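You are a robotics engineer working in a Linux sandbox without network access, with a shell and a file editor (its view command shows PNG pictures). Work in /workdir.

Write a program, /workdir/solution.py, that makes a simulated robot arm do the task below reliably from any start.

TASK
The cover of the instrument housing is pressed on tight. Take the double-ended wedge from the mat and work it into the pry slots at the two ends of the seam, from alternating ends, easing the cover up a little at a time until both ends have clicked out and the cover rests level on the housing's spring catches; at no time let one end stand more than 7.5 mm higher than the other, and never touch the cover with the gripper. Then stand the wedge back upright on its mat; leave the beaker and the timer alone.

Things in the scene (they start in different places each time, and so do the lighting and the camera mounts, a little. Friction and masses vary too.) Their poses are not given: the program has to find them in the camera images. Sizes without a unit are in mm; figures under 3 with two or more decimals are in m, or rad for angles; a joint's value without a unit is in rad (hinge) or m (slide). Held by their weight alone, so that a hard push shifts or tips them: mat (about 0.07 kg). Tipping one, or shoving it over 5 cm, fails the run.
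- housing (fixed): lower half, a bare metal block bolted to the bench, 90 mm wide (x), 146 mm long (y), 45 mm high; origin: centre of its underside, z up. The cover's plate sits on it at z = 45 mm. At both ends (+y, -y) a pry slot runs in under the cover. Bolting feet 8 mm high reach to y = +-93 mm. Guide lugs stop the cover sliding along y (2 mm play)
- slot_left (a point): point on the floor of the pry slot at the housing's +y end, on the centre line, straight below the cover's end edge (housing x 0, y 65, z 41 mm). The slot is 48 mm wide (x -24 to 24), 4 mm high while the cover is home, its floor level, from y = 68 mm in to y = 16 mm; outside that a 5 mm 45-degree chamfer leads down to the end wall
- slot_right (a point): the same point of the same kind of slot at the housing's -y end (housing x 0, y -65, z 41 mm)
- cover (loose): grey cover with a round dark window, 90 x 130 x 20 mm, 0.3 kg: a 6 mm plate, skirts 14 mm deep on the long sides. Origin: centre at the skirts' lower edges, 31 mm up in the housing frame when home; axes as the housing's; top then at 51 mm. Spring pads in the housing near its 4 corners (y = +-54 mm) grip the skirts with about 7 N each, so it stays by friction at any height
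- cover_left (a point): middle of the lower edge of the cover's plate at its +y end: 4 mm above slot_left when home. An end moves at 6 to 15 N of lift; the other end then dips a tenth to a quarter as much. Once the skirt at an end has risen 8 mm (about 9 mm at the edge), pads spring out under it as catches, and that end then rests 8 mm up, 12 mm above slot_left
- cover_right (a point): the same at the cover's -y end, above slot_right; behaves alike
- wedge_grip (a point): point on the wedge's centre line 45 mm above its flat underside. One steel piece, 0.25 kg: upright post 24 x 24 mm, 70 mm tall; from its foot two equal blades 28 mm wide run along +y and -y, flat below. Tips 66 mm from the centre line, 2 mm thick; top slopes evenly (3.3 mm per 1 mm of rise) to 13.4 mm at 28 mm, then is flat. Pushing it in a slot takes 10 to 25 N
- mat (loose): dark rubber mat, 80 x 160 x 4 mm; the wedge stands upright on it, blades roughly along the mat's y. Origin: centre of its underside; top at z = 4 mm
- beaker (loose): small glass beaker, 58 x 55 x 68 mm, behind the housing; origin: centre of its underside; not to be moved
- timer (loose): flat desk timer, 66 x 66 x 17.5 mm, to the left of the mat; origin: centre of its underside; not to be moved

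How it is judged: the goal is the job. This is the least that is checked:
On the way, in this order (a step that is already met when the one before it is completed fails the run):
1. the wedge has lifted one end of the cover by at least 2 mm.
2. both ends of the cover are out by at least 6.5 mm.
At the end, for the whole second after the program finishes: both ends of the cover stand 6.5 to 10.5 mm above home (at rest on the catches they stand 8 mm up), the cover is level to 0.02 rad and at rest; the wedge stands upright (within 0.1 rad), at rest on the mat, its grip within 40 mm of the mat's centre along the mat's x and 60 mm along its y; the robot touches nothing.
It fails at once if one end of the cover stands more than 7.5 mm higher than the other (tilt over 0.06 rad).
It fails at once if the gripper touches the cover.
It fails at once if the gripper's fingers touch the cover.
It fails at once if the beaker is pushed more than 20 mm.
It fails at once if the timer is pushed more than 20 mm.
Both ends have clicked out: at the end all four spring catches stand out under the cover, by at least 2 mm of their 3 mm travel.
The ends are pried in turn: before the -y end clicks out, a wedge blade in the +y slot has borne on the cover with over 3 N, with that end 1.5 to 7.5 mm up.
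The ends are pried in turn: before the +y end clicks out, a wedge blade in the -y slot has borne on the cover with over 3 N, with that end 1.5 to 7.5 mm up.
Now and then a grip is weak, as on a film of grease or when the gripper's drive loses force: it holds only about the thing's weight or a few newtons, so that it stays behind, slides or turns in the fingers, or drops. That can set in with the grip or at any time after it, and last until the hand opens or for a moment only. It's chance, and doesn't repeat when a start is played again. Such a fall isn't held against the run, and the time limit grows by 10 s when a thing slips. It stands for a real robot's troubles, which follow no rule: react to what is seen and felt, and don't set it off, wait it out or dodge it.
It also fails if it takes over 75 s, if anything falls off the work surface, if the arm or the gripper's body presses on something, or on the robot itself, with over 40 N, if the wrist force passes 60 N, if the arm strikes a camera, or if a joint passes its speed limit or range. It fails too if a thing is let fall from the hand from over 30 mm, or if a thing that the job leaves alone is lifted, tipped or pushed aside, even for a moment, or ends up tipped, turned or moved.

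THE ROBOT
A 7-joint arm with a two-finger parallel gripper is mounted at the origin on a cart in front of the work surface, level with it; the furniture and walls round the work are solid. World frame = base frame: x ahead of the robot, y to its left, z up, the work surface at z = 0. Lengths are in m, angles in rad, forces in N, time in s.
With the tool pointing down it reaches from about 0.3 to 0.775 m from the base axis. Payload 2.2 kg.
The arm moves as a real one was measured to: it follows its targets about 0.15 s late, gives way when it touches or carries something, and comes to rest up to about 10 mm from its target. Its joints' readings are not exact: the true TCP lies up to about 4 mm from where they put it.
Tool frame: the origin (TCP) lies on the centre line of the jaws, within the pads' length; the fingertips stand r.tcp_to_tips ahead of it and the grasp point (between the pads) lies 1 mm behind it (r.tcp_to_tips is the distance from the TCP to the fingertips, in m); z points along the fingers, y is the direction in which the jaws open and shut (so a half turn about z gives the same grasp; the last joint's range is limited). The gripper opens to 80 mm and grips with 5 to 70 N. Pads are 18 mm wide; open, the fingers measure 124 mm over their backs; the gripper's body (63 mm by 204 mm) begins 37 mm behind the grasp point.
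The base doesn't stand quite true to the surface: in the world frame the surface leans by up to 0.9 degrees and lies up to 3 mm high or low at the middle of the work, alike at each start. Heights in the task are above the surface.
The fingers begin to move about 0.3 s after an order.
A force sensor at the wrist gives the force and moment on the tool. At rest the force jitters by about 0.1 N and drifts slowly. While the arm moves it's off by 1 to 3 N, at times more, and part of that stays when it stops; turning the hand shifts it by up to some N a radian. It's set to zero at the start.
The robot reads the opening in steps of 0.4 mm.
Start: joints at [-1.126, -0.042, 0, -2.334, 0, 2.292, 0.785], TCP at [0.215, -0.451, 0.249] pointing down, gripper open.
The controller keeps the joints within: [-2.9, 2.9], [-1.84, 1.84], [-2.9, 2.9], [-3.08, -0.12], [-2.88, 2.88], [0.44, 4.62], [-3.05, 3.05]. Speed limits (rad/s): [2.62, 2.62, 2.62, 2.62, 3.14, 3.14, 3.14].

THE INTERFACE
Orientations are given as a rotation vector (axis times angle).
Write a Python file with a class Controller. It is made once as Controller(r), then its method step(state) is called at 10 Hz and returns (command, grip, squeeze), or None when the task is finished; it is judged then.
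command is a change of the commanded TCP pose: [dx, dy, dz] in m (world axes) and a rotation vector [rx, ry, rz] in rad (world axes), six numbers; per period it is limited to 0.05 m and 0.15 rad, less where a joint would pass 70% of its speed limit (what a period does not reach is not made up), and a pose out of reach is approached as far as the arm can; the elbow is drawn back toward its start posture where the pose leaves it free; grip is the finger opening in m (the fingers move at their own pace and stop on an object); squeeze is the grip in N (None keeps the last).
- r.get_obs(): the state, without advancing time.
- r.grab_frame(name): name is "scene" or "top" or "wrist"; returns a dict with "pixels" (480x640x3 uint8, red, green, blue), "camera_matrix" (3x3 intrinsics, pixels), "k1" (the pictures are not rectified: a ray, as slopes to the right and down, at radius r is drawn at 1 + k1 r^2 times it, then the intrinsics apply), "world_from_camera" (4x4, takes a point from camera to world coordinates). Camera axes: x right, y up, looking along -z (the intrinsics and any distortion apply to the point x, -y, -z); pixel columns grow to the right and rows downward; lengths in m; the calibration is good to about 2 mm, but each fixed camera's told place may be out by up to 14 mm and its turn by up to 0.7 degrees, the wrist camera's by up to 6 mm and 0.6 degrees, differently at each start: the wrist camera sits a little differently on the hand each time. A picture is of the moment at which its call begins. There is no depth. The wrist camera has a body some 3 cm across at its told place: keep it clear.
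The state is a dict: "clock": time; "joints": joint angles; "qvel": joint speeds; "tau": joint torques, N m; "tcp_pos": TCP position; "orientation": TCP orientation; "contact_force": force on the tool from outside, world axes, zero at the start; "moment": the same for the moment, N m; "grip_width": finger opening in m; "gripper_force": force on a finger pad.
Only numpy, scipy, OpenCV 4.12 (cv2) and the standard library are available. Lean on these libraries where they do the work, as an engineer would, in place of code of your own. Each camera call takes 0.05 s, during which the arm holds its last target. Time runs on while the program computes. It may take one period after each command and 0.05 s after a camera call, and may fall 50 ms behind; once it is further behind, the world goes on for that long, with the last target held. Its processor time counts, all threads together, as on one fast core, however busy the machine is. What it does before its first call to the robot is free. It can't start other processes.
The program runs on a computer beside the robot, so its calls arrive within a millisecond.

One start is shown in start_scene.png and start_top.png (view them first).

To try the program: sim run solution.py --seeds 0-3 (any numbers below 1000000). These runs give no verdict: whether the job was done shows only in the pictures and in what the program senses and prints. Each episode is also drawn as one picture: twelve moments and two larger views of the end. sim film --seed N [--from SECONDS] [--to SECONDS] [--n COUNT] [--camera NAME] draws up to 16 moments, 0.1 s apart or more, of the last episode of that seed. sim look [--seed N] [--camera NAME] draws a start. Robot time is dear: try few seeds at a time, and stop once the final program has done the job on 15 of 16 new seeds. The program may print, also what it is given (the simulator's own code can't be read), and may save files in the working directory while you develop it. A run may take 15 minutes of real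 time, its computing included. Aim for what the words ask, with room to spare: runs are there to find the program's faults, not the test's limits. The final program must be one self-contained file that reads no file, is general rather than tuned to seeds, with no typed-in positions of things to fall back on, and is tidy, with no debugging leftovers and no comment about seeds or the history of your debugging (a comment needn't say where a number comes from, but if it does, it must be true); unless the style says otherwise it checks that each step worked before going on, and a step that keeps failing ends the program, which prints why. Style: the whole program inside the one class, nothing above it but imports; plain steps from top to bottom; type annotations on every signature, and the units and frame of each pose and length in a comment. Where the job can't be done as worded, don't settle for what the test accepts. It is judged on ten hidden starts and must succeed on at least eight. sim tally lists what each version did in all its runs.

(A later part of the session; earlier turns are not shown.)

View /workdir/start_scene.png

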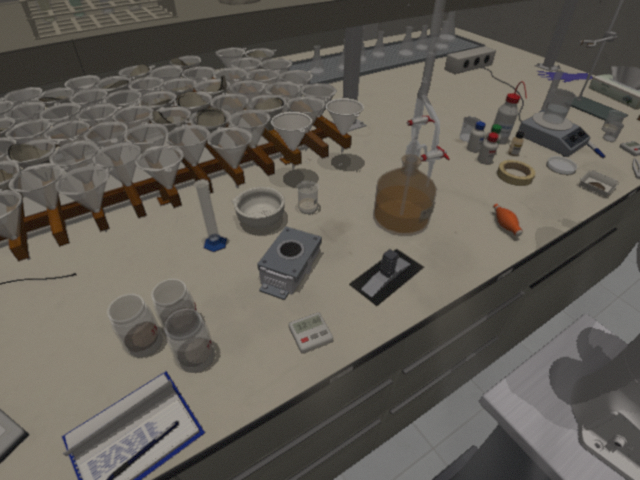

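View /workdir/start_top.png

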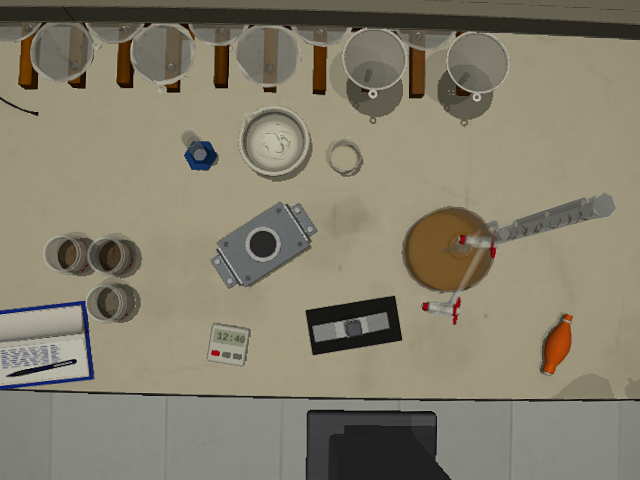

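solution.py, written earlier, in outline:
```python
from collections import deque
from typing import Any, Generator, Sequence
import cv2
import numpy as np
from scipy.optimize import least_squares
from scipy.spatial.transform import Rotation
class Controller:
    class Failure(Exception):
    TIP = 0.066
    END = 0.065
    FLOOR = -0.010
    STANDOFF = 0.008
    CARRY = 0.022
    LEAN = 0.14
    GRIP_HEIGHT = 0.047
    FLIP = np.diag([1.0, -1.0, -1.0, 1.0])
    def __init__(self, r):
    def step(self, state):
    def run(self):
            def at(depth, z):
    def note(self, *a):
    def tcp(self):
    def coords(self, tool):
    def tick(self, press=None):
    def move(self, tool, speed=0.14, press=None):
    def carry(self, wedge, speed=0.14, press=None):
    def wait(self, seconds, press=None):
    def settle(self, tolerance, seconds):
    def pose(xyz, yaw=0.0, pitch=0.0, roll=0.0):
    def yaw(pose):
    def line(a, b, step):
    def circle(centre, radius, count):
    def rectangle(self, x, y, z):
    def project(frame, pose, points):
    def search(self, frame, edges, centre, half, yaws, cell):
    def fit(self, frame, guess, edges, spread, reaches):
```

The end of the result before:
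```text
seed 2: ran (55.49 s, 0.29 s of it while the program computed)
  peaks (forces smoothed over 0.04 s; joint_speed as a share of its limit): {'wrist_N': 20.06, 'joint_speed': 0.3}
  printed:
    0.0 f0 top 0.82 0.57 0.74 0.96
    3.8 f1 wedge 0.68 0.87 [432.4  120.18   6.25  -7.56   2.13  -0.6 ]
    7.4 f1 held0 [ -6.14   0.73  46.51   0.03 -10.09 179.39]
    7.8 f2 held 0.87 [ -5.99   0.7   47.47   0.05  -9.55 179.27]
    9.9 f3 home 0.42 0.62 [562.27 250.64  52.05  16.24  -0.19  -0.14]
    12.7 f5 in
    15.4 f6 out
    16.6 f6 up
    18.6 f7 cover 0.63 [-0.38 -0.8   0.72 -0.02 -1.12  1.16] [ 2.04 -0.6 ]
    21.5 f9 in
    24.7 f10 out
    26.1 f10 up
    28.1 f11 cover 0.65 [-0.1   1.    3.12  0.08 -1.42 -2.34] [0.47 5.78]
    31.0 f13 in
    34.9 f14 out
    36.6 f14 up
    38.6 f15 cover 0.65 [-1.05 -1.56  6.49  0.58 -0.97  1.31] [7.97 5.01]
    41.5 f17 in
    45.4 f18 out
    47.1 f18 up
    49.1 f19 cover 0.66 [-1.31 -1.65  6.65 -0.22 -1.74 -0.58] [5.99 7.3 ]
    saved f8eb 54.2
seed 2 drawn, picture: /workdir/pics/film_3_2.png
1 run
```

View /workdir/pics/film_3_2.png

```bash
cd /workdir; cat > dev/lg.py <<'E'
import sys; from dev.u import *; from solution import Controller as C
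np.set_printoptions(precision=1)
log,fr,notes=pickle.load(open(f'data/{sys.argv[1]}.pkl','rb')); a,b=map(float,sys.argv[2:4]); k=int(sys.argv[4]) if len(sys.argv)>4 else 1
for l in log[::k]:
    if a<=l['clock']<=b:
        H=l['home'] if l['home'] is not None else np.eye(4)
        W=np.linalg.inv(H)@tool(l)@l['held']; s=np.sign(W[1,3]); tip=(W@[0,-s*.066,0,1])[:3]*1e3
        print('%.2f x%5.1f d%6.1f z%5.1f'%(l['clock'],tip[0],65-s*tip[1],tip[2]+10),'ypr',R.from_matrix(W[:3,:3]).as_euler('ZYX',degrees=True),'F',H[:3,:3].T@(l['contact_force']-l['tare']),'M',(H[:3,:3].T@l['moment']*10),'bias',H[:3,:3].T@l['bias'][:3]*1e3,np.degrees(l['bias'][3:]),'w %.1f %.0f'%(l['grip_width']*1e3,l['gripper_force']))
E
cat > dev/fr.py <<'E'
import sys; from dev.u import *
log,fr,notes=pickle.load(open(f'data/{sys.argv[1]}.pkl','rb'))
I=[cv2.putText(fr[int(i)]['pixels'].copy(),'%s t=%.1f'%(i,fr[int(i)]['obs']['clock']),(5,20),0,.7,(255,0,0),2) for i in sys.argv[2:]]
while len(I)%3: I.append(I[0]*0)
save('m.png',np.vstack([np.hstack(I[i:i+3]) for i in range(0,len(I),3)]))
E
python3 -m dev.lg f8eb 5 8 2; python3 -m dev.lg f8eb 10 17.4; python3 -m dev.lg f8eb 40.5 47.4;  python3 -m dev.fr f8eb 1 2 3 4 5 6 7 9 10 14 18 19
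```

View /workdir/m.png

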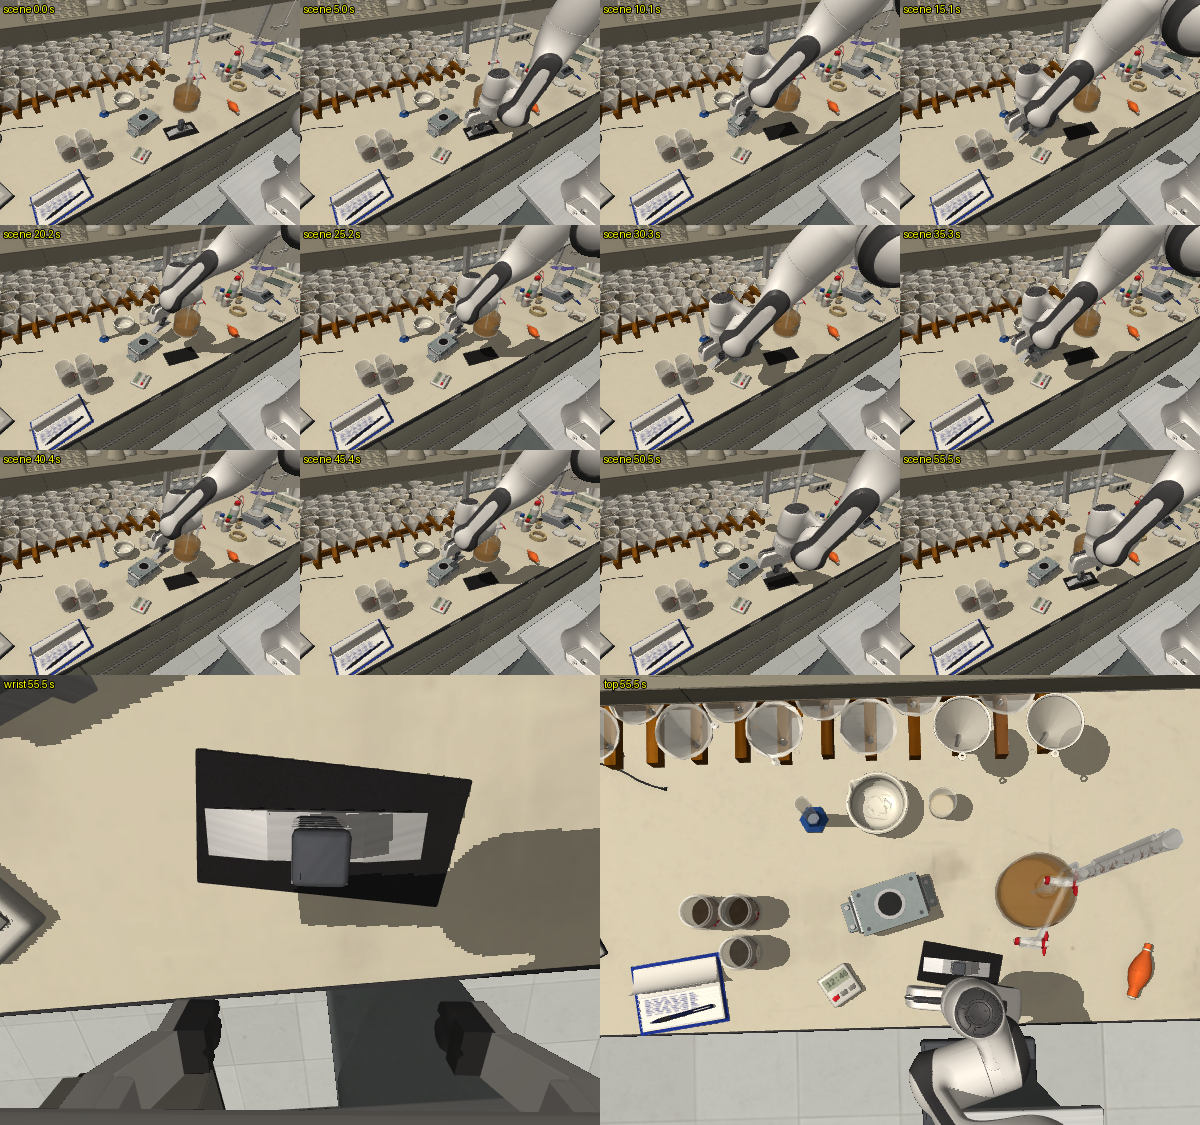

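```text
5.19 x441.9 d-121.8 z 59.9 ypr [ -7.5  -7.9 179.9] F [ 0.4  0.3 -1. ] M [ 0.4  2.3 -0.1] bias [ 5.5  5.3 -1.9] [-0.2 -1.3  0.5] w 80.1 0
5.39 x442.3 d-123.3 z 60.2 ypr [ -7.3  -8.3 179.8] F [-0.4  1.1 -0.1] M [0.7 2.5 0. ] bias [ 4.7  3.7 -0.2] [-0.3 -1.1  0.6] w 80.1 0
5.59 x443.6 d-120.8 z 60.2 ypr [ -7.7  -8.3 179.7] F [-0.4  0.8  0.1] M [ 0.3  2.5 -0.1] bias [3.5 3.3 1.4] [-0.3 -1.   0.8] w 80.1 0
5.79 x444.7 d-119.8 z 60.6 ypr [ -8.1  -8.2 179.9] F [-0.   0.6 -0.2] M [ 0.3  2.5 -0.1] bias [1.8 3.5 3. ] [ 0.1 -0.9  0.9] w 80.1 0
5.99 x444.3 d-120.0 z 61.5 ypr [ -7.8  -8.2 180. ] F [-0.   0.5  0.1] M [ 0.4  2.4 -0.1] bias [-0.1  4.   4.1] [ 0.3 -0.8  0.9] w 80.1 0
6.19 x441.7 d-121.4 z 62.6 ypr [  -7.6   -8.  -179.9] F [-0.3  0.6  0.2] M [ 0.4  2.5 -0.1] bias [-0.8  3.8  4.7] [ 0.3 -0.7  0.9] w 80.1 0
6.39 x440.8 d-122.2 z 63.5 ypr [  -7.6   -8.  -179.8] F [-0.   0.4 -0.1] M [ 0.4  2.5 -0. ] bias [-0.7  2.9  4.7] [ 0.3 -0.7  0.8] w 80.1 0
6.59 x441.3 d-120.9 z 63.5 ypr [  -7.6   -8.  -179.9] F [-0.   0.3  0. ] M [ 0.3  2.4 -0.1] bias [-0.7  2.4  4.7] [ 0.4 -0.8  0.7] w 64.3 0
6.79 x441.1 d-120.5 z 63.1 ypr [ -7.6  -8.  180. ] F [ 0.3  0.7 -0.1] M [ 0.3  2.4 -0.1] bias [-0.8  2.5  4.7] [ 0.4 -0.8  0.7] w 44.2 0
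6.99 x440.8 d-121.4 z 63.0 ypr [ -7.5  -7.9 180. ] F [-0.5  2.5  0.2] M [6.3 3.8 0.7] bias [-0.6  2.2  4.8] [ 0.4 -0.9  0.7] w 24.2 2
7.19 x440.8 d-121.4 z 63.1 ypr [ -7.5  -7.9 180. ] F [-0.2  1.3  0.5] M [ 1.3  3.4 -0. ] bias [-0.5  1.7  4.9] [ 0.4 -0.9  0.8] w 23.4 70
7.39 x423.7 d  10.2 z 16.9 ypr [-7.6  2.1 -0.6] F [-0.9  1.8  0.6] M [ 2.   3.7 -0. ] bias [-0.3  1.2  5. ] [ 0.4 -1.   0.8] w 23.4 70
7.59 x423.9 d  10.9 z 17.1 ypr [-7.6  2.  -0.6] F [ 0.1  0.5 -1.8] M [0.5 3.3 0. ] bias [-0.2  1.   5.3] [ 0.3 -1.   0.8] w 23.4 70
7.79 x425.5 d  12.7 z 21.1 ypr [-7.6  0.4 -0.5] F [-0.5  0.6 -2.5] M [ 0.1  3.4 -0.1] bias [-0.9  2.1  7.6] [ 0.4 -1.2  0.8] w 23.4 70
10.09 x-21.7 d 128.2 z 31.6 ypr [0.7 0.5 0. ] F [ 0.1 -0.  -2. ] M [-0.5  3.8 -0.2] bias [3.9 2.7 1. ] [0.8 0.9 0.6] w 23.4 70
10.19 x-21.8 d 128.2 z 31.6 ypr [0.7 0.5 0. ] F [-0.3 -0.1 -2.3] M [-0.8  3.7 -0.2] bias [3.3 3.5 1.5] [0.6 0.8 0.6] w 23.4 70
10.29 x-21.8 d 124.8 z 31.6 ypr [0.9 0.5 0.1] F [ 0.1 -1.4 -3. ] M [-1.7  3.9 -0.3] bias [3.1 4.7 1.9] [0.4 0.7 0.6] w 23.4 70
10.39 x-21.3 d 114.9 z 32.7 ypr [1.4 0.3 0.3] F [-0.7 -0.4 -2.5] M [-1.9  4.  -0.2] bias [3.4 5.4 1.9] [0.  0.7 0.6] w 23.4 70
10.49 x-20.3 d  98.2 z 34.7 ypr [1.4 0.1 0.6] F [-0.6  0.3 -2.1] M [-1.2  3.9 -0.2] bias [4.1 5.  1.2] [-0.3  0.7  0.4] w 23.4 70
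10.59 x-19.3 d  78.3 z 35.8 ypr [1.1 0.  1. ] F [-0.5  0.9 -2. ] M [-0.3  3.9 -0. ] bias [ 5.   3.6 -0. ] [-0.6  0.7  0.1] w 23.4 70
10.69 x-17.6 d  60.1 z 34.8 ypr [0.6 0.2 1.3] F [ 1.3  2.6 -1.8] M [0.3 4.1 0.1] bias [ 5.8  2.1 -1.1] [-0.7  0.7 -0.2] w 23.4 70
10.79 x-14.6 d  45.9 z 32.2 ypr [0.2 0.5 1.3] F [-0.4  0.2 -2.2] M [-0.3  3.9 -0.1] bias [ 6.6  0.7 -1.4] [-0.6  0.6 -0.6] w 23.4 70
10.89 x-10.5 d  33.5 z 29.8 ypr [-0.   0.5  1. ] F [-0.5  0.7 -0.9] M [-0.7  3.7 -0.1] bias [ 7.3  0.4 -1. ] [-0.6  0.4 -0.9] w 23.4 70
10.99 x -6.2 d  20.4 z 28.8 ypr [-0.   0.4  0.7] F [ 0.7  0.5 -2.5] M [-0.3  3.6 -0.1] bias [ 7.5  0.6 -0.2] [-0.5  0.3 -1.1] w 23.4 70
11.09 x -2.6 d   7.4 z 29.8 ypr [0.  0.2 0.4] F [-0.8  1.5 -2. ] M [0.3 3.6 0.1] bias [7.4 0.6 0.4] [-0.5  0.3 -1.2] w 23.4 70
11.19 x -0.4 d  -3.4 z 31.7 ypr [0.1 0.1 0.2] F [-0.1  1.5 -1.2] M [1.  3.5 0.2] bias [7.2 0.1 0.4] [-0.5  0.3 -1.2] w 23.4 70
11.34 x  0.6 d  -9.2 z 32.9 ypr [-0.   0.2 -0. ] F [-0.3  1.6 -2.1] M [1.  3.8 0.1] bias [ 6.9 -0.2  0.1] [-0.5  0.2 -1.2] w 23.4 70
11.44 x  0.5 d  -6.7 z 31.1 ypr [-0.2  0.3 -0.2] F [ 0.3  0.4 -1.4] M [ 0.1  3.4 -0. ] bias [ 6.6  0.1 -0.6] [-0.4  0.1 -1.2] w 23.4 70
11.54 x -1.0 d  -3.2 z 25.5 ypr [-0.4  0.8 -0.5] F [ 0.6 -0.5 -1. ] M [-0.4  2.9 -0.1] bias [ 6.6  1.4 -1.1] [-0.3 -0.1 -1. ] w 23.4 70
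11.64 x -4.6 d  -1.9 z 15.7 ypr [-0.4  1.5 -0.8] F [-0.4  0.4 -2.8] M [-0.6  3.9 -0.3] bias [ 7.3  2.4 -0.9] [-0.2 -0.4 -0.8] w 23.4 70
11.74 x -6.0 d  -3.8 z  4.9 ypr [-0.2  1.6 -0.7] F [-0.1  1.2 -2.1] M [-0.1  4.  -0.1] bias [ 8.6  3.3 -0.2] [-0.2 -0.8 -0.6] w 23.4 70
11.84 x -4.2 d  -6.8 z -2.7 ypr [ 0.   1.2 -0.4] F [-0.5  0.3 -2.7] M [ 0.6  4.4 -0.1] bias [9.5 3.6 1. ] [-0.2 -1.1 -0.5] w 23.4 70
11.94 x -0.4 d  -8.6 z -3.6 ypr [ 0.1  0.6 -0.2] F [ 0.3  0.6 -2.2] M [0.5 3.8 0. ] bias [9.5 3.3 1.8] [-0.3 -1.3 -0.4] w 23.4 70
12.04 x  3.2 d  -8.2 z -1.4 ypr [-0.   0.2 -0.1] F [ 0.   0.6 -1.9] M [ 0.   3.4 -0.1] bias [8.5 3.2 2. ] [-0.3 -1.4 -0.4] w 23.4 70
12.14 x  4.5 d  -7.2 z -0.6 ypr [-0.1  0.  -0.2] F [ 0.1  0.5 -2.8] M [-0.4  3.9 -0.2] bias [7.3 3.4 1.9] [-0.2 -1.4 -0.3] w 23.4 70
12.24 x  4.3 d  -7.3 z -0.6 ypr [-0.1  0.  -0.2] F [ 0.5  0.1 -2.5] M [-0.2  3.7 -0.1] bias [6.1 3.5 1.9] [-0.2 -1.4 -0.2] w 23.4 70
12.34 x  3.1 d  -8.3 z -1.4 ypr [ 0.1  0.1 -0.3] F [ 0.1  0.6 -2.2] M [ 0.1  3.9 -0. ] bias [5.2 3.4 2. ] [-0.3 -1.4 -0.2] w 23.4 70
12.44 x  1.7 d  -9.0 z -2.3 ypr [ 0.2  0.2 -0.3] F [ 0.1  0.6 -2.3] M [0.2 4.2 0. ] bias [4.7 3.  2.5] [-0.3 -1.5 -0.1] w 23.4 70
12.54 x  1.3 d  -8.8 z -2.7 ypr [ 0.2  0.2 -0.3] F [-0.2  0.7 -2.3] M [0.2 4.1 0.1] bias [4.3 2.7 3.2] [-0.4 -1.6  0. ] w 23.4 70
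12.64 x  2.0 d  -7.9 z -2.7 ypr [ 0.1  0.1 -0.3] F [-0.5  0.4 -1.8] M [-0.1  3.9 -0. ] bias [3.7 2.6 3.8] [-0.5 -1.6  0.1] w 23.4 70
12.74 x  2.8 d  -7.2 z -2.5 ypr [ 0.1 -0.1 -0.3] F [0. 0. 0.] M [-0.3  3.8 -0.1] bias [2.9 2.8 4.3] [-0.5 -1.5  0.2] w 23.4 70
12.89 x  3.0 d  -7.5 z -2.4 ypr [ 0.1 -0.2 -0.3] F [-0.3  0.7 -0. ] M [ 0.1  3.9 -0.1] bias [2.1 2.9 4.8] [-0.5 -1.5  0.3] w 23.4 70
12.99 x  2.6 d  -7.8 z -2.6 ypr [ 0.1 -0.1 -0.3] F [-0.2 -0.1 -0.1] M [ 0.1  3.9 -0. ] bias [1.4 2.8 5.4] [-0.6 -1.5  0.4] w 23.4 70
13.09 x  2.0 d  -7.7 z -2.7 ypr [ 0.1 -0.1 -0.3] F [-0.2  0.4 -0.3] M [-0.  4. -0.] bias [0.8 2.6 6. ] [-0.6 -1.4  0.4] w 23.4 70
13.19 x  1.4 d  -7.0 z -2.5 ypr [ 0.1 -0.1 -0.3] F [-0.2 -0.2 -0.7] M [0.2 4.  0. ] bias [0.5 2.4 6.5] [-0.7 -1.4  0.5] w 23.4 70
13.29 x  1.1 d  -5.7 z -1.7 ypr [ 0.  -0.1 -0.3] F [0.1 1.3 0.1] M [1.9 3.8 0.2] bias [0.2 2.1 6.8] [-0.7 -1.4  0.6] w 23.4 70
13.39 x  0.9 d  -4.6 z -0.7 ypr [-0.1 -0.2 -0.3] F [ 0.3  1.4 -0. ] M [3.  3.5 0.4] bias [-0.1  1.8  6.7] [-0.7 -1.3  0.7] w 23.4 70
13.49 x  0.6 d  -3.8 z -0.1 ypr [-0.3 -0.3 -0.2] F [0.1 2.3 0.5] M [5.3 2.8 0.9] bias [-0.3  1.1  6.4] [-0.6 -1.2  0.8] w 23.4 70
13.59 x  0.5 d  -3.4 z  0.0 ypr [-0.5 -0.4 -0.1] F [-0.4  3.8  0.8] M [9.3 2.  1.8] bias [-0.5 -0.1  6.1] [-0.5 -1.1  0.8] w 23.4 70
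13.69 x  0.5 d  -3.1 z -0.0 ypr [-0.6 -0.5  0.1] F [-0.1  6.6  2.1] M [15.4  2.9  2.4] bias [-0.6 -1.3  6. ] [-0.3 -0.9  0.8] w 23.4 70
13.79 x  0.6 d  -2.8 z  0.1 ypr [-0.6 -0.5  0.3] F [-0.5  9.2  1.9] M [23.   3.6  3.4] bias [-0.6 -2.6  5.8] [-0.1 -0.8  0.7] w 23.4 70
13.89 x  0.6 d  -2.5 z  0.2 ypr [-0.5 -0.5  0.4] F [-0.6 12.   1.9] M [29.2  4.   4.2] bias [-0.3 -3.9  5.7] [ 0.1 -0.6  0.5] w 23.4 70
13.99 x  0.7 d  -2.3 z  0.2 ypr [-0.3 -0.5  0.5] F [-0.9 14.3  2.3] M [34.5  5.   4.6] bias [ 0.1 -5.2  5.6] [ 0.2 -0.5  0.4] w 23.4 70
14.09 x  0.8 d  -2.0 z  0.2 ypr [-0.2 -0.4  0.6] F [-1.4 16.   2.7] M [39.5  6.5  4.8] bias [ 0.6 -6.6  5.6] [ 0.3 -0.3  0.2] w 23.4 70
14.19 x  0.9 d  -1.8 z  0.3 ypr [-0.2 -0.4  0.7] F [-2.2 18.4  3. ] M [44.6  8.   5.3] bias [ 1.3 -8.1  5.6] [ 0.4 -0.2 -0. ] w 23.4 70
14.29 x  1.0 d  -1.6 z  0.3 ypr [-0.2 -0.4  0.8] F [-2.3 18.7  2.1] M [45.5  8.7  5. ] bias [ 2.  -9.5  5.4] [ 0.5 -0.1 -0.3] w 23.4 70
14.39 x  1.8 d   3.0 z  0.2 ypr [-0.2 -0.3  0.6] F [-1.3  5.8  5.5] M [10.2  3.2  1.4] bias [  2.3 -10.9   5.7] [ 0.6 -0.  -0.5] w 23.4 70
14.49 x  5.0 d  14.2 z  0.8 ypr [-0.2 -0.4  0.3] F [-0.6 13.2  2.9] M [33.   7.1  5.2] bias [  1.  -11.7   5.7] [ 0.6  0.1 -0.6] w 23.4 70
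14.59 x  5.5 d  16.0 z  0.7 ypr [-0.  -0.4  0.2] F [-0.3 13.1  3.8] M [28.5  4.5  4.7] bias [ -0.5 -12.6   5.8] [ 0.7  0.2 -0.6] w 23.4 70
14.69 x  5.1 d  16.2 z  0.7 ypr [ 0.2 -0.3  0.2] F [ 2.7 13.4  2.3] M [30.9 -1.9  6.6] bias [ -1.8 -13.4   5.7] [ 0.6  0.3 -0.7] w 23.4 70
14.79 x  4.7 d  16.5 z  0.7 ypr [ 0.4 -0.3  0.1] F [ 3.2 12.9  1.7] M [30.4 -4.6  7.2] bias [ -3.  -14.3   5.6] [ 0.5  0.4 -0.7] w 23.4 70
14.89 x  4.4 d  16.7 z  0.7 ypr [ 0.6 -0.3  0.1] F [ 4.5 13.2  1.5] M [30.1 -7.1  7.7] bias [ -4.  -15.3   5.4] [ 0.3  0.5 -0.7] w 23.4 70
14.99 x  4.0 d  17.0 z  0.7 ypr [ 0.6 -0.2  0.1] F [ 4.4 13.1  1.6] M [30.7 -7.3  8. ] bias [ -5.  -16.2   5.2] [ 0.1  0.5 -0.7] w 23.4 70
15.09 x  3.5 d  17.4 z  0.7 ypr [ 0.6 -0.2  0. ] F [ 4.4 14.1  1.8] M [31.7 -8.2  8.4] bias [ -5.8 -17.    5.1] [-0.   0.6 -0.7] w 23.4 70
15.19 x  2.9 d  17.9 z  0.7 ypr [ 0.5 -0.1  0. ] F [ 5.2 14.1  1.5] M [32.4 -8.8  8.6] bias [ -6.4 -17.6   4.9] [-0.2  0.6 -0.7] w 23.4 70
15.29 x  2.3 d  18.4 z  0.7 ypr [ 0.5 -0.1  0. ] F [ 5.2 13.6  2. ] M [31.8 -9.4  8.4] bias [ -6.9 -18.1   4.8] [-0.3  0.7 -0.8] w 23.4 70
15.39 x  1.9 d  18.7 z  0.7 ypr [ 0.5 -0.1 -0. ] F [ 5.2 13.9  1.8] M [32.1 -9.   8.6] bias [ -7.3 -18.4   4.9] [-0.5  0.7 -0.7] w 23.4 70
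15.54 x  1.5 d  19.1 z  0.7 ypr [ 0.5 -0.  -0. ] F [ 5.2 14.1  1.6] M [32.4 -9.2  8.6] bias [ -7.5 -18.7   4.9] [-0.6  0.7 -0.7] w 23.4 70
15.64 x  1.3 d  19.1 z  0.7 ypr [ 0.5 -0.  -0. ] F [ 5.5 13.8  1.5] M [32.1 -9.6  8.6] bias [ -7.8 -18.8   5. ] [-0.8  0.7 -0.7] w 23.4 70
15.74 x  1.4 d  19.1 z  0.7 ypr [ 0.5 -0.  -0. ] F [ 5.7 13.9  1.4] M [32.1 -9.5  8.6] bias [ -8.  -18.4   5. ] [-0.9  0.7 -0.7] w 23.4 70
15.84 x  1.3 d  18.9 z  0.7 ypr [ 0.5 -0.  -0. ] F [ 6.  10.9  0.7] M [ 25.5 -10.5   7.7] bias [ -8.2 -17.4   5. ] [-1.1  0.7 -0.7] w 23.4 70
15.94 x  1.2 d  18.6 z  0.7 ypr [ 0.5 -0.  -0. ] F [ 7.2  7.2 -0.4] M [ 16.2 -12.2   6.5] bias [ -8.5 -16.    4.8] [-1.2  0.7 -0.7] w 23.4 70
16.04 x  1.1 d  18.2 z  0.7 ypr [ 0.5 -0.  -0. ] F [ 7.3  2.9 -1.4] M [  6.4 -13.4   5.4] bias [ -9.1 -14.6   4.6] [-1.4  0.7 -0.7] w 23.4 70
16.14 x  0.4 d  17.8 z  0.6 ypr [ 0.3 -0.  -0.1] F [ 5.7 -0.5 -0. ] M [ -2.7 -10.5   2.9] bias [ -9.9 -13.1   4.4] [-1.5  0.8 -0.7] w 23.4 70
16.24 x -1.2 d  16.3 z  0.3 ypr [-0.2 -0.  -0.2] F [ 1.9 -4.3  6.2] M [-13.2  -2.2  -0.2] bias [-10.6 -11.7   5.1] [-1.5  0.8 -0.6] w 23.4 70
16.34 x -3.9 d  12.6 z  0.3 ypr [-0.5  0.1 -0.2] F [ 1.1 -3.9  6.2] M [-11.7   0.2  -0.6] bias [-10.6 -10.4   5.7] [-1.3  0.8 -0.6] w 23.4 70
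16.44 x -6.6 d   7.3 z  0.4 ypr [-0.5  0.2 -0.1] F [-0.  -1.6  3.1] M [-7.2  2.1 -0.3] bias [-9.8 -9.4  4.7] [-1.2  0.7 -0.5] w 23.4 70
16.54 x -8.0 d   3.3 z  0.4 ypr [-0.4  0.2 -0.1] F [-0.7 -1.9  3.4] M [-6.6  2.5 -0.3] bias [-8.3 -8.6  3.7] [-1.   0.6 -0.5] w 23.4 70
16.64 x -8.1 d   2.6 z  0.4 ypr [-0.3  0.2 -0.1] F [-0.3 -0.8  3.7] M [-4.3  2.9 -0.4] bias [-6.8 -7.8  2.7] [-1.   0.6 -0.5] w 23.4 70
16.74 x -8.1 d   2.6 z  0.4 ypr [-0.3  0.2 -0.1] F [-0.2 -0.8  3.8] M [-4.4  2.7 -0.3] bias [-5.3 -6.9  1.7] [-0.9  0.5 -0.4] w 23.4 70
16.84 x -7.9 d   2.5 z  0.6 ypr [-0.3  0.2 -0.1] F [-1.4 -1.2  1.6] M [-4.3  5.5 -0.9] bias [-3.8 -6.1  1.2] [-0.8  0.4 -0.4] w 23.4 70
16.94 x -6.1 d   1.7 z  2.1 ypr [-0.3  0.  -0. ] F [-0.8 -0.1 -0.3] M [-0.3  4.6 -0. ] bias [-2.7 -5.2  2.1] [-0.7  0.4 -0.4] w 23.4 70
17.04 x -2.0 d   0.2 z  7.1 ypr [-0.3 -0.3  0.1] F [ 0.   0.1 -1. ] M [-0.6  4.   0.2] bias [-2.5 -4.   3.3] [-0.6  0.5 -0.4] w 23.4 70
17.14 x  1.7 d  -1.5 z 16.8 ypr [-0.3 -0.4  0.1] F [ 0.   0.7 -0.8] M [-0.1  3.4 -0.1] bias [-3.2 -2.6  4.5] [-0.5  0.6 -0.4] w 23.4 70
17.24 x  2.4 d  -2.9 z 28.0 ypr [-0.3 -0.4 -0. ] F [0.2 0.8 0.8] M [-0.   3.5  0. ] bias [-3.9 -1.1  5.2] [-0.4  0.7 -0.4] w 23.4 70
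17.34 x  0.6 d  -3.7 z 34.6 ypr [-0.2 -0.  -0.2] F [0.2 1.5 1. ] M [0.6 3.6 0.1] bias [-4.3 -0.2  4.5] [-0.3  0.7 -0.4] w 23.4 70
40.54 x -7.6 d  -7.6 z  6.2 ypr [0.1 1.7 0.3] F [-0.5 -0.3 -0.4] M [-0.6  4.4 -0.2] bias [ 7.1  3.  -0.8] [ 0.4 -0.5  1. ] w 23.4 70
40.64 x -4.0 d  -6.6 z -0.5 ypr [0.3 1.  0.2] F [1.2 1.1 0.9] M [-0.   2.4  0.5] bias [ 7.9  2.6 -0.4] [ 0.3 -0.9  0.9] w 23.4 70
40.74 x -1.2 d  -5.9 z -3.1 ypr [0.4 0.6 0.2] F [-0.9 -1.   2.2] M [-1.4  6.   0.5] bias [8.  2.  0.3] [ 0.2 -1.   0.9] w 23.4 70
40.84 x  0.5 d  -7.1 z -2.4 ypr [0.3 0.3 0.1] F [ 0.6 -0.3  0.3] M [-0.2  3.4 -0. ] bias [7.7 1.8 0.8] [ 0.1 -1.1  0.8] w 23.4 70
40.94 x  1.3 d  -8.2 z -2.0 ypr [0.2 0.2 0.1] F [ 0.2 -0.3 -0.1] M [-0.3  3.8 -0.1] bias [7.2 1.8 1.1] [ 0.  -1.2  0.8] w 23.4 70
41.04 x  1.4 d  -8.4 z -1.9 ypr [0.2 0.2 0.1] F [ 0.2 -0.1  0.4] M [-0.2  3.6  0.1] bias [6.7 2.  1.4] [-0.  -1.2  0.8] w 23.4 70
41.14 x  1.4 d  -8.2 z -1.9 ypr [0.2 0.2 0.1] F [ 0.2 -0.1  0.3] M [-0.2  3.9 -0.1] bias [6.2 2.1 1.7] [-0.1 -1.3  0.7] w 23.4 70
41.24 x  1.4 d  -7.9 z -1.9 ypr [0.2 0.2 0.1] F [ 0.3 -0.   0.5] M [-0.2  3.8 -0. ] bias [5.6 2.1 2. ] [-0.1 -1.3  0.7] w 23.4 70
41.34 x  1.4 d  -7.7 z -1.9 ypr [0.2 0.2 0.1] F [ 0.3 -0.3  0.3] M [-0.1  3.9 -0. ] bias [5.1 2.  2.3] [-0.2 -1.4  0.6] w 23.4 70
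41.44 x  1.5 d  -7.8 z -1.8 ypr [0.2 0.1 0.1] F [-0.1 -0.2  0.3] M [-0.2  3.8 -0.1] bias [4.6 2.  2.6] [-0.2 -1.4  0.6] w 23.4 70
41.54 x  1.6 d  -7.8 z -1.8 ypr [0.2 0.1 0.1] F [0. 0. 0.] M [-0.2  3.8 -0. ] bias [4.  2.  2.9] [-0.3 -1.5  0.6] w 23.4 70
41.69 x  1.3 d  -7.8 z -2.2 ypr [0.2 0.  0.1] F [-0.2  0.1 -0.5] M [-0.1  3.9  0. ] bias [3.5 1.9 3.3] [-0.4 -1.5  0.5] w 23.4 70
41.79 x  1.3 d  -7.8 z -2.3 ypr [ 0.2 -0.   0.1] F [-0.1  0.6 -0. ] M [-0.1  3.5  0.1] bias [3.  2.  3.7] [-0.4 -1.5  0.5] w 23.4 70
41.89 x  1.4 d  -7.8 z -2.2 ypr [ 0.2 -0.   0.1] F [-0.5  0.4 -0.2] M [-0.3  3.7 -0. ] bias [2.6 2.1 4.1] [-0.5 -1.5  0.5] w 23.4 70
41.99 x  1.2 d  -7.4 z -2.4 ypr [ 0.2 -0.   0.1] F [-0.2  0.5  0.2] M [-0.2  3.9 -0.1] bias [2.1 2.2 4.6] [-0.5 -1.5  0.4] w 23.4 70
42.09 x  0.9 d  -6.6 z -2.6 ypr [0.3 0.  0.2] F [-0.5  0.4 -0.1] M [-0.3  3.9 -0.1] bias [1.7 2.4 5.1] [-0.6 -1.5  0.4] w 23.4 70
42.19 x  1.0 d  -5.5 z -2.6 ypr [ 0.2 -0.   0.2] F [-0.5 -0.8  0.3] M [-3.5  4.6 -0.2] bias [1.4 2.6 5.6] [-0.7 -1.5  0.3] w 23.4 70
42.29 x  1.1 d  -5.3 z -2.4 ypr [ 0.1 -0.   0.2] F [-0.6 -1.4  0.4] M [-3.7  4.3 -0.4] bias [1.  3.2 6. ] [-0.7 -1.4  0.3] w 23.4 70
42.39 x  1.3 d  -4.5 z -1.7 ypr [-0.  -0.1  0.3] F [-0.3 -2.6  0.6] M [-5.5  4.1 -0.7] bias [0.7 4.  6.3] [-0.7 -1.4  0.2] w 23.4 70
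42.49 x  1.4 d  -3.3 z -0.8 ypr [-0.2 -0.2  0.3] F [-0.4 -4.2  1.1] M [-10.3   4.   -1.3] bias [0.3 5.  6.3] [-0.6 -1.4  0.1] w 23.4 70
42.59 x  1.4 d  -2.3 z -0.1 ypr [-0.2 -0.2  0.3] F [ 0.2 -5.7  0. ] M [-14.6   2.8  -2.3] bias [0.  6.3 6. ] [-0.5 -1.3 -0. ] w 23.4 70
42.69 x  1.5 d  -1.8 z -0.2 ypr [-0.2 -0.3  0.2] F [-0.1 -3.3  1.2] M [-3.4  2.4 -0.7] bias [-0.3  7.6  5.7] [-0.4 -1.2 -0.1] w 23.4 70
42.79 x  1.6 d   5.0 z  0.2 ypr [-0.2 -0.3  0.3] F [-0.4 -1.5  2. ] M [-2.6  3.  -0.7] bias [-0.7  8.   5.6] [-0.4 -1.1 -0.2] w 23.4 70
42.89 x  1.3 d  14.7 z  0.3 ypr [ 0.  -0.2  0.4] F [ 1.3 -1.3  3. ] M [-2.   2.6 -0.5] bias [-0.8  6.8  5.6] [-0.4 -1.1 -0.3] w 23.4 70
42.99 x  0.9 d  19.7 z  0.4 ypr [ 0.1 -0.2  0.4] F [-0.1 -0.7  2.9] M [-2.3  2.5 -0.5] bias [-0.7  5.5  5.6] [-0.4 -1.  -0.5] w 23.4 70
43.09 x  0.9 d  19.9 z  0.4 ypr [-0.  -0.2  0.4] F [-0.   0.6  2.5] M [ 2.5  2.1 -0.1] bias [-0.7  4.2  5.5] [-0.3 -1.  -0.6] w 23.4 70
43.19 x  1.0 d  19.9 z  0.3 ypr [-0.1 -0.2  0.3] F [-0.2 -0.   3.5] M [ 1.4  3.2 -0. ] bias [-0.9  3.1  5.6] [-0.3 -0.9 -0.7] w 23.4 70
43.29 x  1.0 d  19.9 z  0.3 ypr [-0.1 -0.1  0.2] F [-0.9 -0.8  3.5] M [-0.4  3.7 -0.1] bias [-1.2  2.5  5.7] [-0.2 -0.9 -0.8] w 23.4 70
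43.39 x  1.0 d  20.1 z  0.3 ypr [-0.1 -0.1  0.1] F [-0.  -1.9  3.2] M [-3.3  2.5 -0.7] bias [-1.4  2.6  5.7] [-0.2 -0.8 -0.8] w 23.4 70
43.49 x  0.9 d  20.4 z  0.3 ypr [-0.1 -0.1 -0. ] F [ 0.2 -2.9  3.6] M [-6.6  2.3 -1.3] bias [-1.6  3.3  5.8] [-0.2 -0.8 -0.8] w 23.4 70
43.59 x  0.9 d  21.1 z  0.2 ypr [-0.1 -0.1 -0.2] F [ 0.  -5.6  3.8] M [-12.9   2.4  -2.3] bias [-1.8  4.5  5.9] [-0.2 -0.8 -0.7] w 23.4 70
43.69 x  0.9 d  21.5 z  0.2 ypr [-0.1 -0.1 -0.3] F [ 0.1 -7.2  3.6] M [-18.3   2.2  -3.2] bias [-2.1  5.8  5.9] [-0.2 -0.7 -0.6] w 23.4 70
43.79 x  1.0 d  21.9 z  0.2 ypr [-0.2 -0.1 -0.4] F [  0.7 -10.3   3.7] M [-24.1   2.1  -4.1] bias [-2.6  7.2  6. ] [-0.1 -0.7 -0.5] w 23.4 70
43.89 x  0.9 d  22.8 z  0.2 ypr [-0.2 -0.1 -0.5] F [  0.6 -10.5   3.4] M [-24.    1.3  -4.4] bias [-3.1  8.6  6.1] [-0.1 -0.6 -0.4] w 23.4 70
43.99 x  0.7 d  25.3 z  0.2 ypr [-0.2 -0.1 -0.4] F [  1.4 -11.3   3.2] M [-25.6   1.   -4.9] bias [-3.5 10.   6.1] [-0.1 -0.6 -0.2] w 23.4 70
44.09 x  0.4 d  27.7 z  0.2 ypr [-0.2 -0.1 -0.4] F [  1.9 -12.2   3.6] M [-28.2   0.2  -5.4] bias [-3.8 11.3  6.2] [-0.  -0.6 -0.1] w 23.4 70
44.19 x  0.2 d  29.4 z  0.2 ypr [-0.2 -0.1 -0.4] F [  1.1 -12.3   3.5] M [-28.7   0.4  -5.5] bias [-4.  12.6  6.3] [-0.  -0.6  0. ] w 23.4 70
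44.29 x -0.1 d  31.4 z  0.2 ypr [-0.1 -0.  -0.3] F [  1.4 -12.    3.2] M [-28.4   0.7  -5.3] bias [-4.1 13.9  6.3] [ 0.  -0.6  0.1] w 23.4 70
44.39 x -0.7 d  35.6 z  0.3 ypr [ 0.1 -0.  -0.3] F [ 0.  -5.6  4.1] M [-14.1   1.8  -2.5] bias [-3.9 15.   6.4] [-0.  -0.6  0.2] w 23.4 70
44.49 x -1.7 d  44.2 z  0.4 ypr [ 0.4  0.1 -0. ] F [ 0.3 -4.7  4.3] M [-11.2   2.   -2.3] bias [-3.6 13.8  6.6] [-0.1 -0.6  0.2] w 23.4 70
44.59 x -2.1 d  49.4 z  0.5 ypr [0.5 0.1 0. ] F [-1.  -8.6  6. ] M [-25.9   4.6  -4.3] bias [-2.8 12.4  6.9] [-0.3 -0.6  0.2] w 23.4 70
44.69 x -2.0 d  49.3 z  0.5 ypr [0.4 0.1 0. ] F [ 0.5 -1.9  2.2] M [-6.   2.  -0.8] bias [-2.1 10.9  6.9] [-0.4 -0.6  0.2] w 23.4 70
44.79 x -2.0 d  49.2 z  0.5 ypr [0.4 0.1 0.1] F [ 0.5 -0.5  2.3] M [-3.4  2.5 -0.3] bias [-1.4  9.4  6.8] [-0.5 -0.6  0.2] w 23.4 70
44.89 x -1.9 d  49.1 z  0.5 ypr [0.3 0.1 0.1] F [-0.2  0.3  2.4] M [-1.   3.1  0.2] bias [-0.7  8.   6.7] [-0.6 -0.7  0.1] w 23.4 70
44.99 x -1.8 d  49.0 z  0.6 ypr [0.2 0.1 0.1] F [-0.1  1.1  2. ] M [1.9 3.4 0.5] bias [0.  6.5 6.6] [-0.7 -0.7  0.1] w 23.4 70
45.09 x -1.8 d  48.9 z  0.6 ypr [0.2 0.1 0.1] F [-0.1  2.5  2.3] M [4.8 3.5 0.8] bias [0.7 5.1 6.5] [-0.7 -0.7  0.1] w 23.4 70
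45.19 x -1.7 d  48.8 z  0.6 ypr [0.2 0.1 0.1] F [-0.4  3.4  1.9] M [7.7 3.7 1.1] bias [1.4 3.6 6.3] [-0.8 -0.7  0.1] w 23.4 70
45.29 x -1.7 d  48.5 z  0.6 ypr [0.1 0.1 0.1] F [-0.3  4.3  1.6] M [8.7 4.2 1.2] bias [2.  2.2 6.1] [-0.8 -0.7  0.1] w 23.4 70
45.39 x -1.6 d  47.7 z  0.6 ypr [0.  0.1 0.1] F [-0.7  4.2  1.6] M [8.6 4.7 1.3] bias [2.6 0.8 6.2] [-0.8 -0.8  0. ] w 23.4 70
45.54 x -1.3 d  45.3 z  0.6 ypr [-0.2  0.1  0.1] F [-0.7  2.8  1.2] M [7.8 4.7 1.1] bias [ 3.1 -0.4  6.2] [-0.7 -0.8  0. ] w 23.4 70
45.64 x -1.1 d  43.7 z  0.6 ypr [-0.3  0.1  0.1] F [-0.8  2.8  0.7] M [7.1 4.5 1. ] bias [ 3.5 -1.3  6.2] [-0.6 -0.8 -0. ] w 23.4 70
45.74 x -0.9 d  41.4 z  0.6 ypr [-0.6  0.1  0.1] F [-0.6  2.4 -0.3] M [6.3 4.4 0.9] bias [ 3.9 -1.8  6. ] [-0.5 -0.8 -0. ] w 23.4 70
45.84 x -0.6 d  37.9 z  0.6 ypr [-0.9  0.1  0.1] F [-0.9  3.2  0.2] M [5.  4.5 0.7] bias [ 4.4 -1.9  5.9] [-0.2 -0.8 -0.1] w 23.4 70
45.94 x -0.4 d  33.6 z  0.5 ypr [-1.   0.1  0. ] F [-0.2  2.  -0.6] M [3.1 4.3 0.4] bias [ 4.9 -1.7  5.7] [ 0.1 -0.9 -0.1] w 23.4 70
46.04 x -0.5 d  28.6 z  0.6 ypr [-0.9  0.  -0.1] F [-0.9  0.4  0.2] M [ 0.3  4.  -0.1] bias [ 5.3 -1.1  5.6] [ 0.4 -0.9 -0.1] w 23.4 70
46.14 x -0.4 d  23.0 z  0.8 ypr [-0.6 -0.  -0.2] F [-0.4  0.  -0. ] M [-0.1  4.  -0.1] bias [ 5.7 -0.2  5.5] [ 0.6 -0.9  0. ] w 23.4 70
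46.24 x -0.4 d  17.9 z  1.1 ypr [-0.4 -0.1 -0.3] F [-1.  -0.1 -0.7] M [-0.2  3.9 -0.1] bias [6.  0.8 5.3] [ 0.7 -0.8  0.1] w 23.4 70
46.34 x -0.5 d  13.9 z  1.3 ypr [-0.1 -0.1 -0.4] F [-0.4  0.2 -1.1] M [-0.1  3.9 -0.1] bias [6.2 1.6 5.1] [ 0.7 -0.8  0.2] w 23.4 70
46.44 x -0.6 d  10.6 z  1.4 ypr [ 0.  -0.2 -0.4] F [-1.3 -0.1  0.2] M [ 0.2  3.9 -0. ] bias [6.4 1.8 5. ] [ 0.6 -0.7  0.4] w 23.4 70
46.54 x -0.6 d   6.8 z  1.4 ypr [ 0.1 -0.2 -0.4] F [-0.6  1.  -0.8] M [ 0.3  4.  -0. ] bias [6.6 1.8 4.7] [ 0.6 -0.7  0.5] w 23.4 70
46.64 x -0.4 d   1.9 z  1.3 ypr [ 0.1 -0.2 -0.4] F [-0.2  0.2 -0.9] M [ 0.1  4.1 -0.1] bias [6.8 1.9 4.5] [ 0.6 -0.6  0.6] w 23.4 70
46.74 x  0.0 d  -3.0 z  1.1 ypr [ 0.1 -0.3 -0.4] F [-1.2 -0.2 -0.4] M [-0.3  4.  -0.1] bias [6.8 2.4 4.4] [ 0.5 -0.5  0.8] w 23.4 70
46.84 x  0.4 d  -6.5 z  0.8 ypr [ 0.1 -0.3 -0.3] F [-0.7  0.2 -0. ] M [-0.5  4.  -0.1] bias [6.8 3.  4.2] [ 0.5 -0.4  0.9] w 23.4 70
46.94 x  0.7 d  -7.7 z  0.6 ypr [ 0.1 -0.3 -0.2] F [ 0.1 -0.4 -0.3] M [-0.5  4.1 -0.2] bias [6.6 3.3 3.1] [ 0.4 -0.3  0.9] w 23.4 70
47.04 x  0.9 d  -7.3 z  0.5 ypr [ 0.1 -0.3 -0.1] F [0.  0.4 0. ] M [-0.2  4.  -0.1] bias [6.4 3.2 2. ] [ 0.4 -0.2  1. ] w 23.4 70
47.14 x  0.5 d  -6.5 z -0.4 ypr [ 0.1 -0.2 -0. ] F [-0.2  0.7 -0.8] M [0.1 3.9 0.1] bias [6.3 2.7 1.2] [ 0.4 -0.2  1. ] w 23.4 70
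47.24 x -0.2 d  -6.5 z -2.2 ypr [ 0.1 -0.1 -0. ] F [-0.8  0.6 -0.6] M [ 0.1  4.3 -0. ] bias [6.3 2.2 1. ] [ 0.3 -0.1  1. ] w 23.4 70
47.34 x  0.7 d  -7.1 z -1.9 ypr [ 0.1 -0.2 -0. ] F [-0.9  0.1 -0.9] M [ 0.1  4.4 -0. ] bias [6.2 2.  1.2] [ 0.3 -0.1  1. ] w 23.4 70
```

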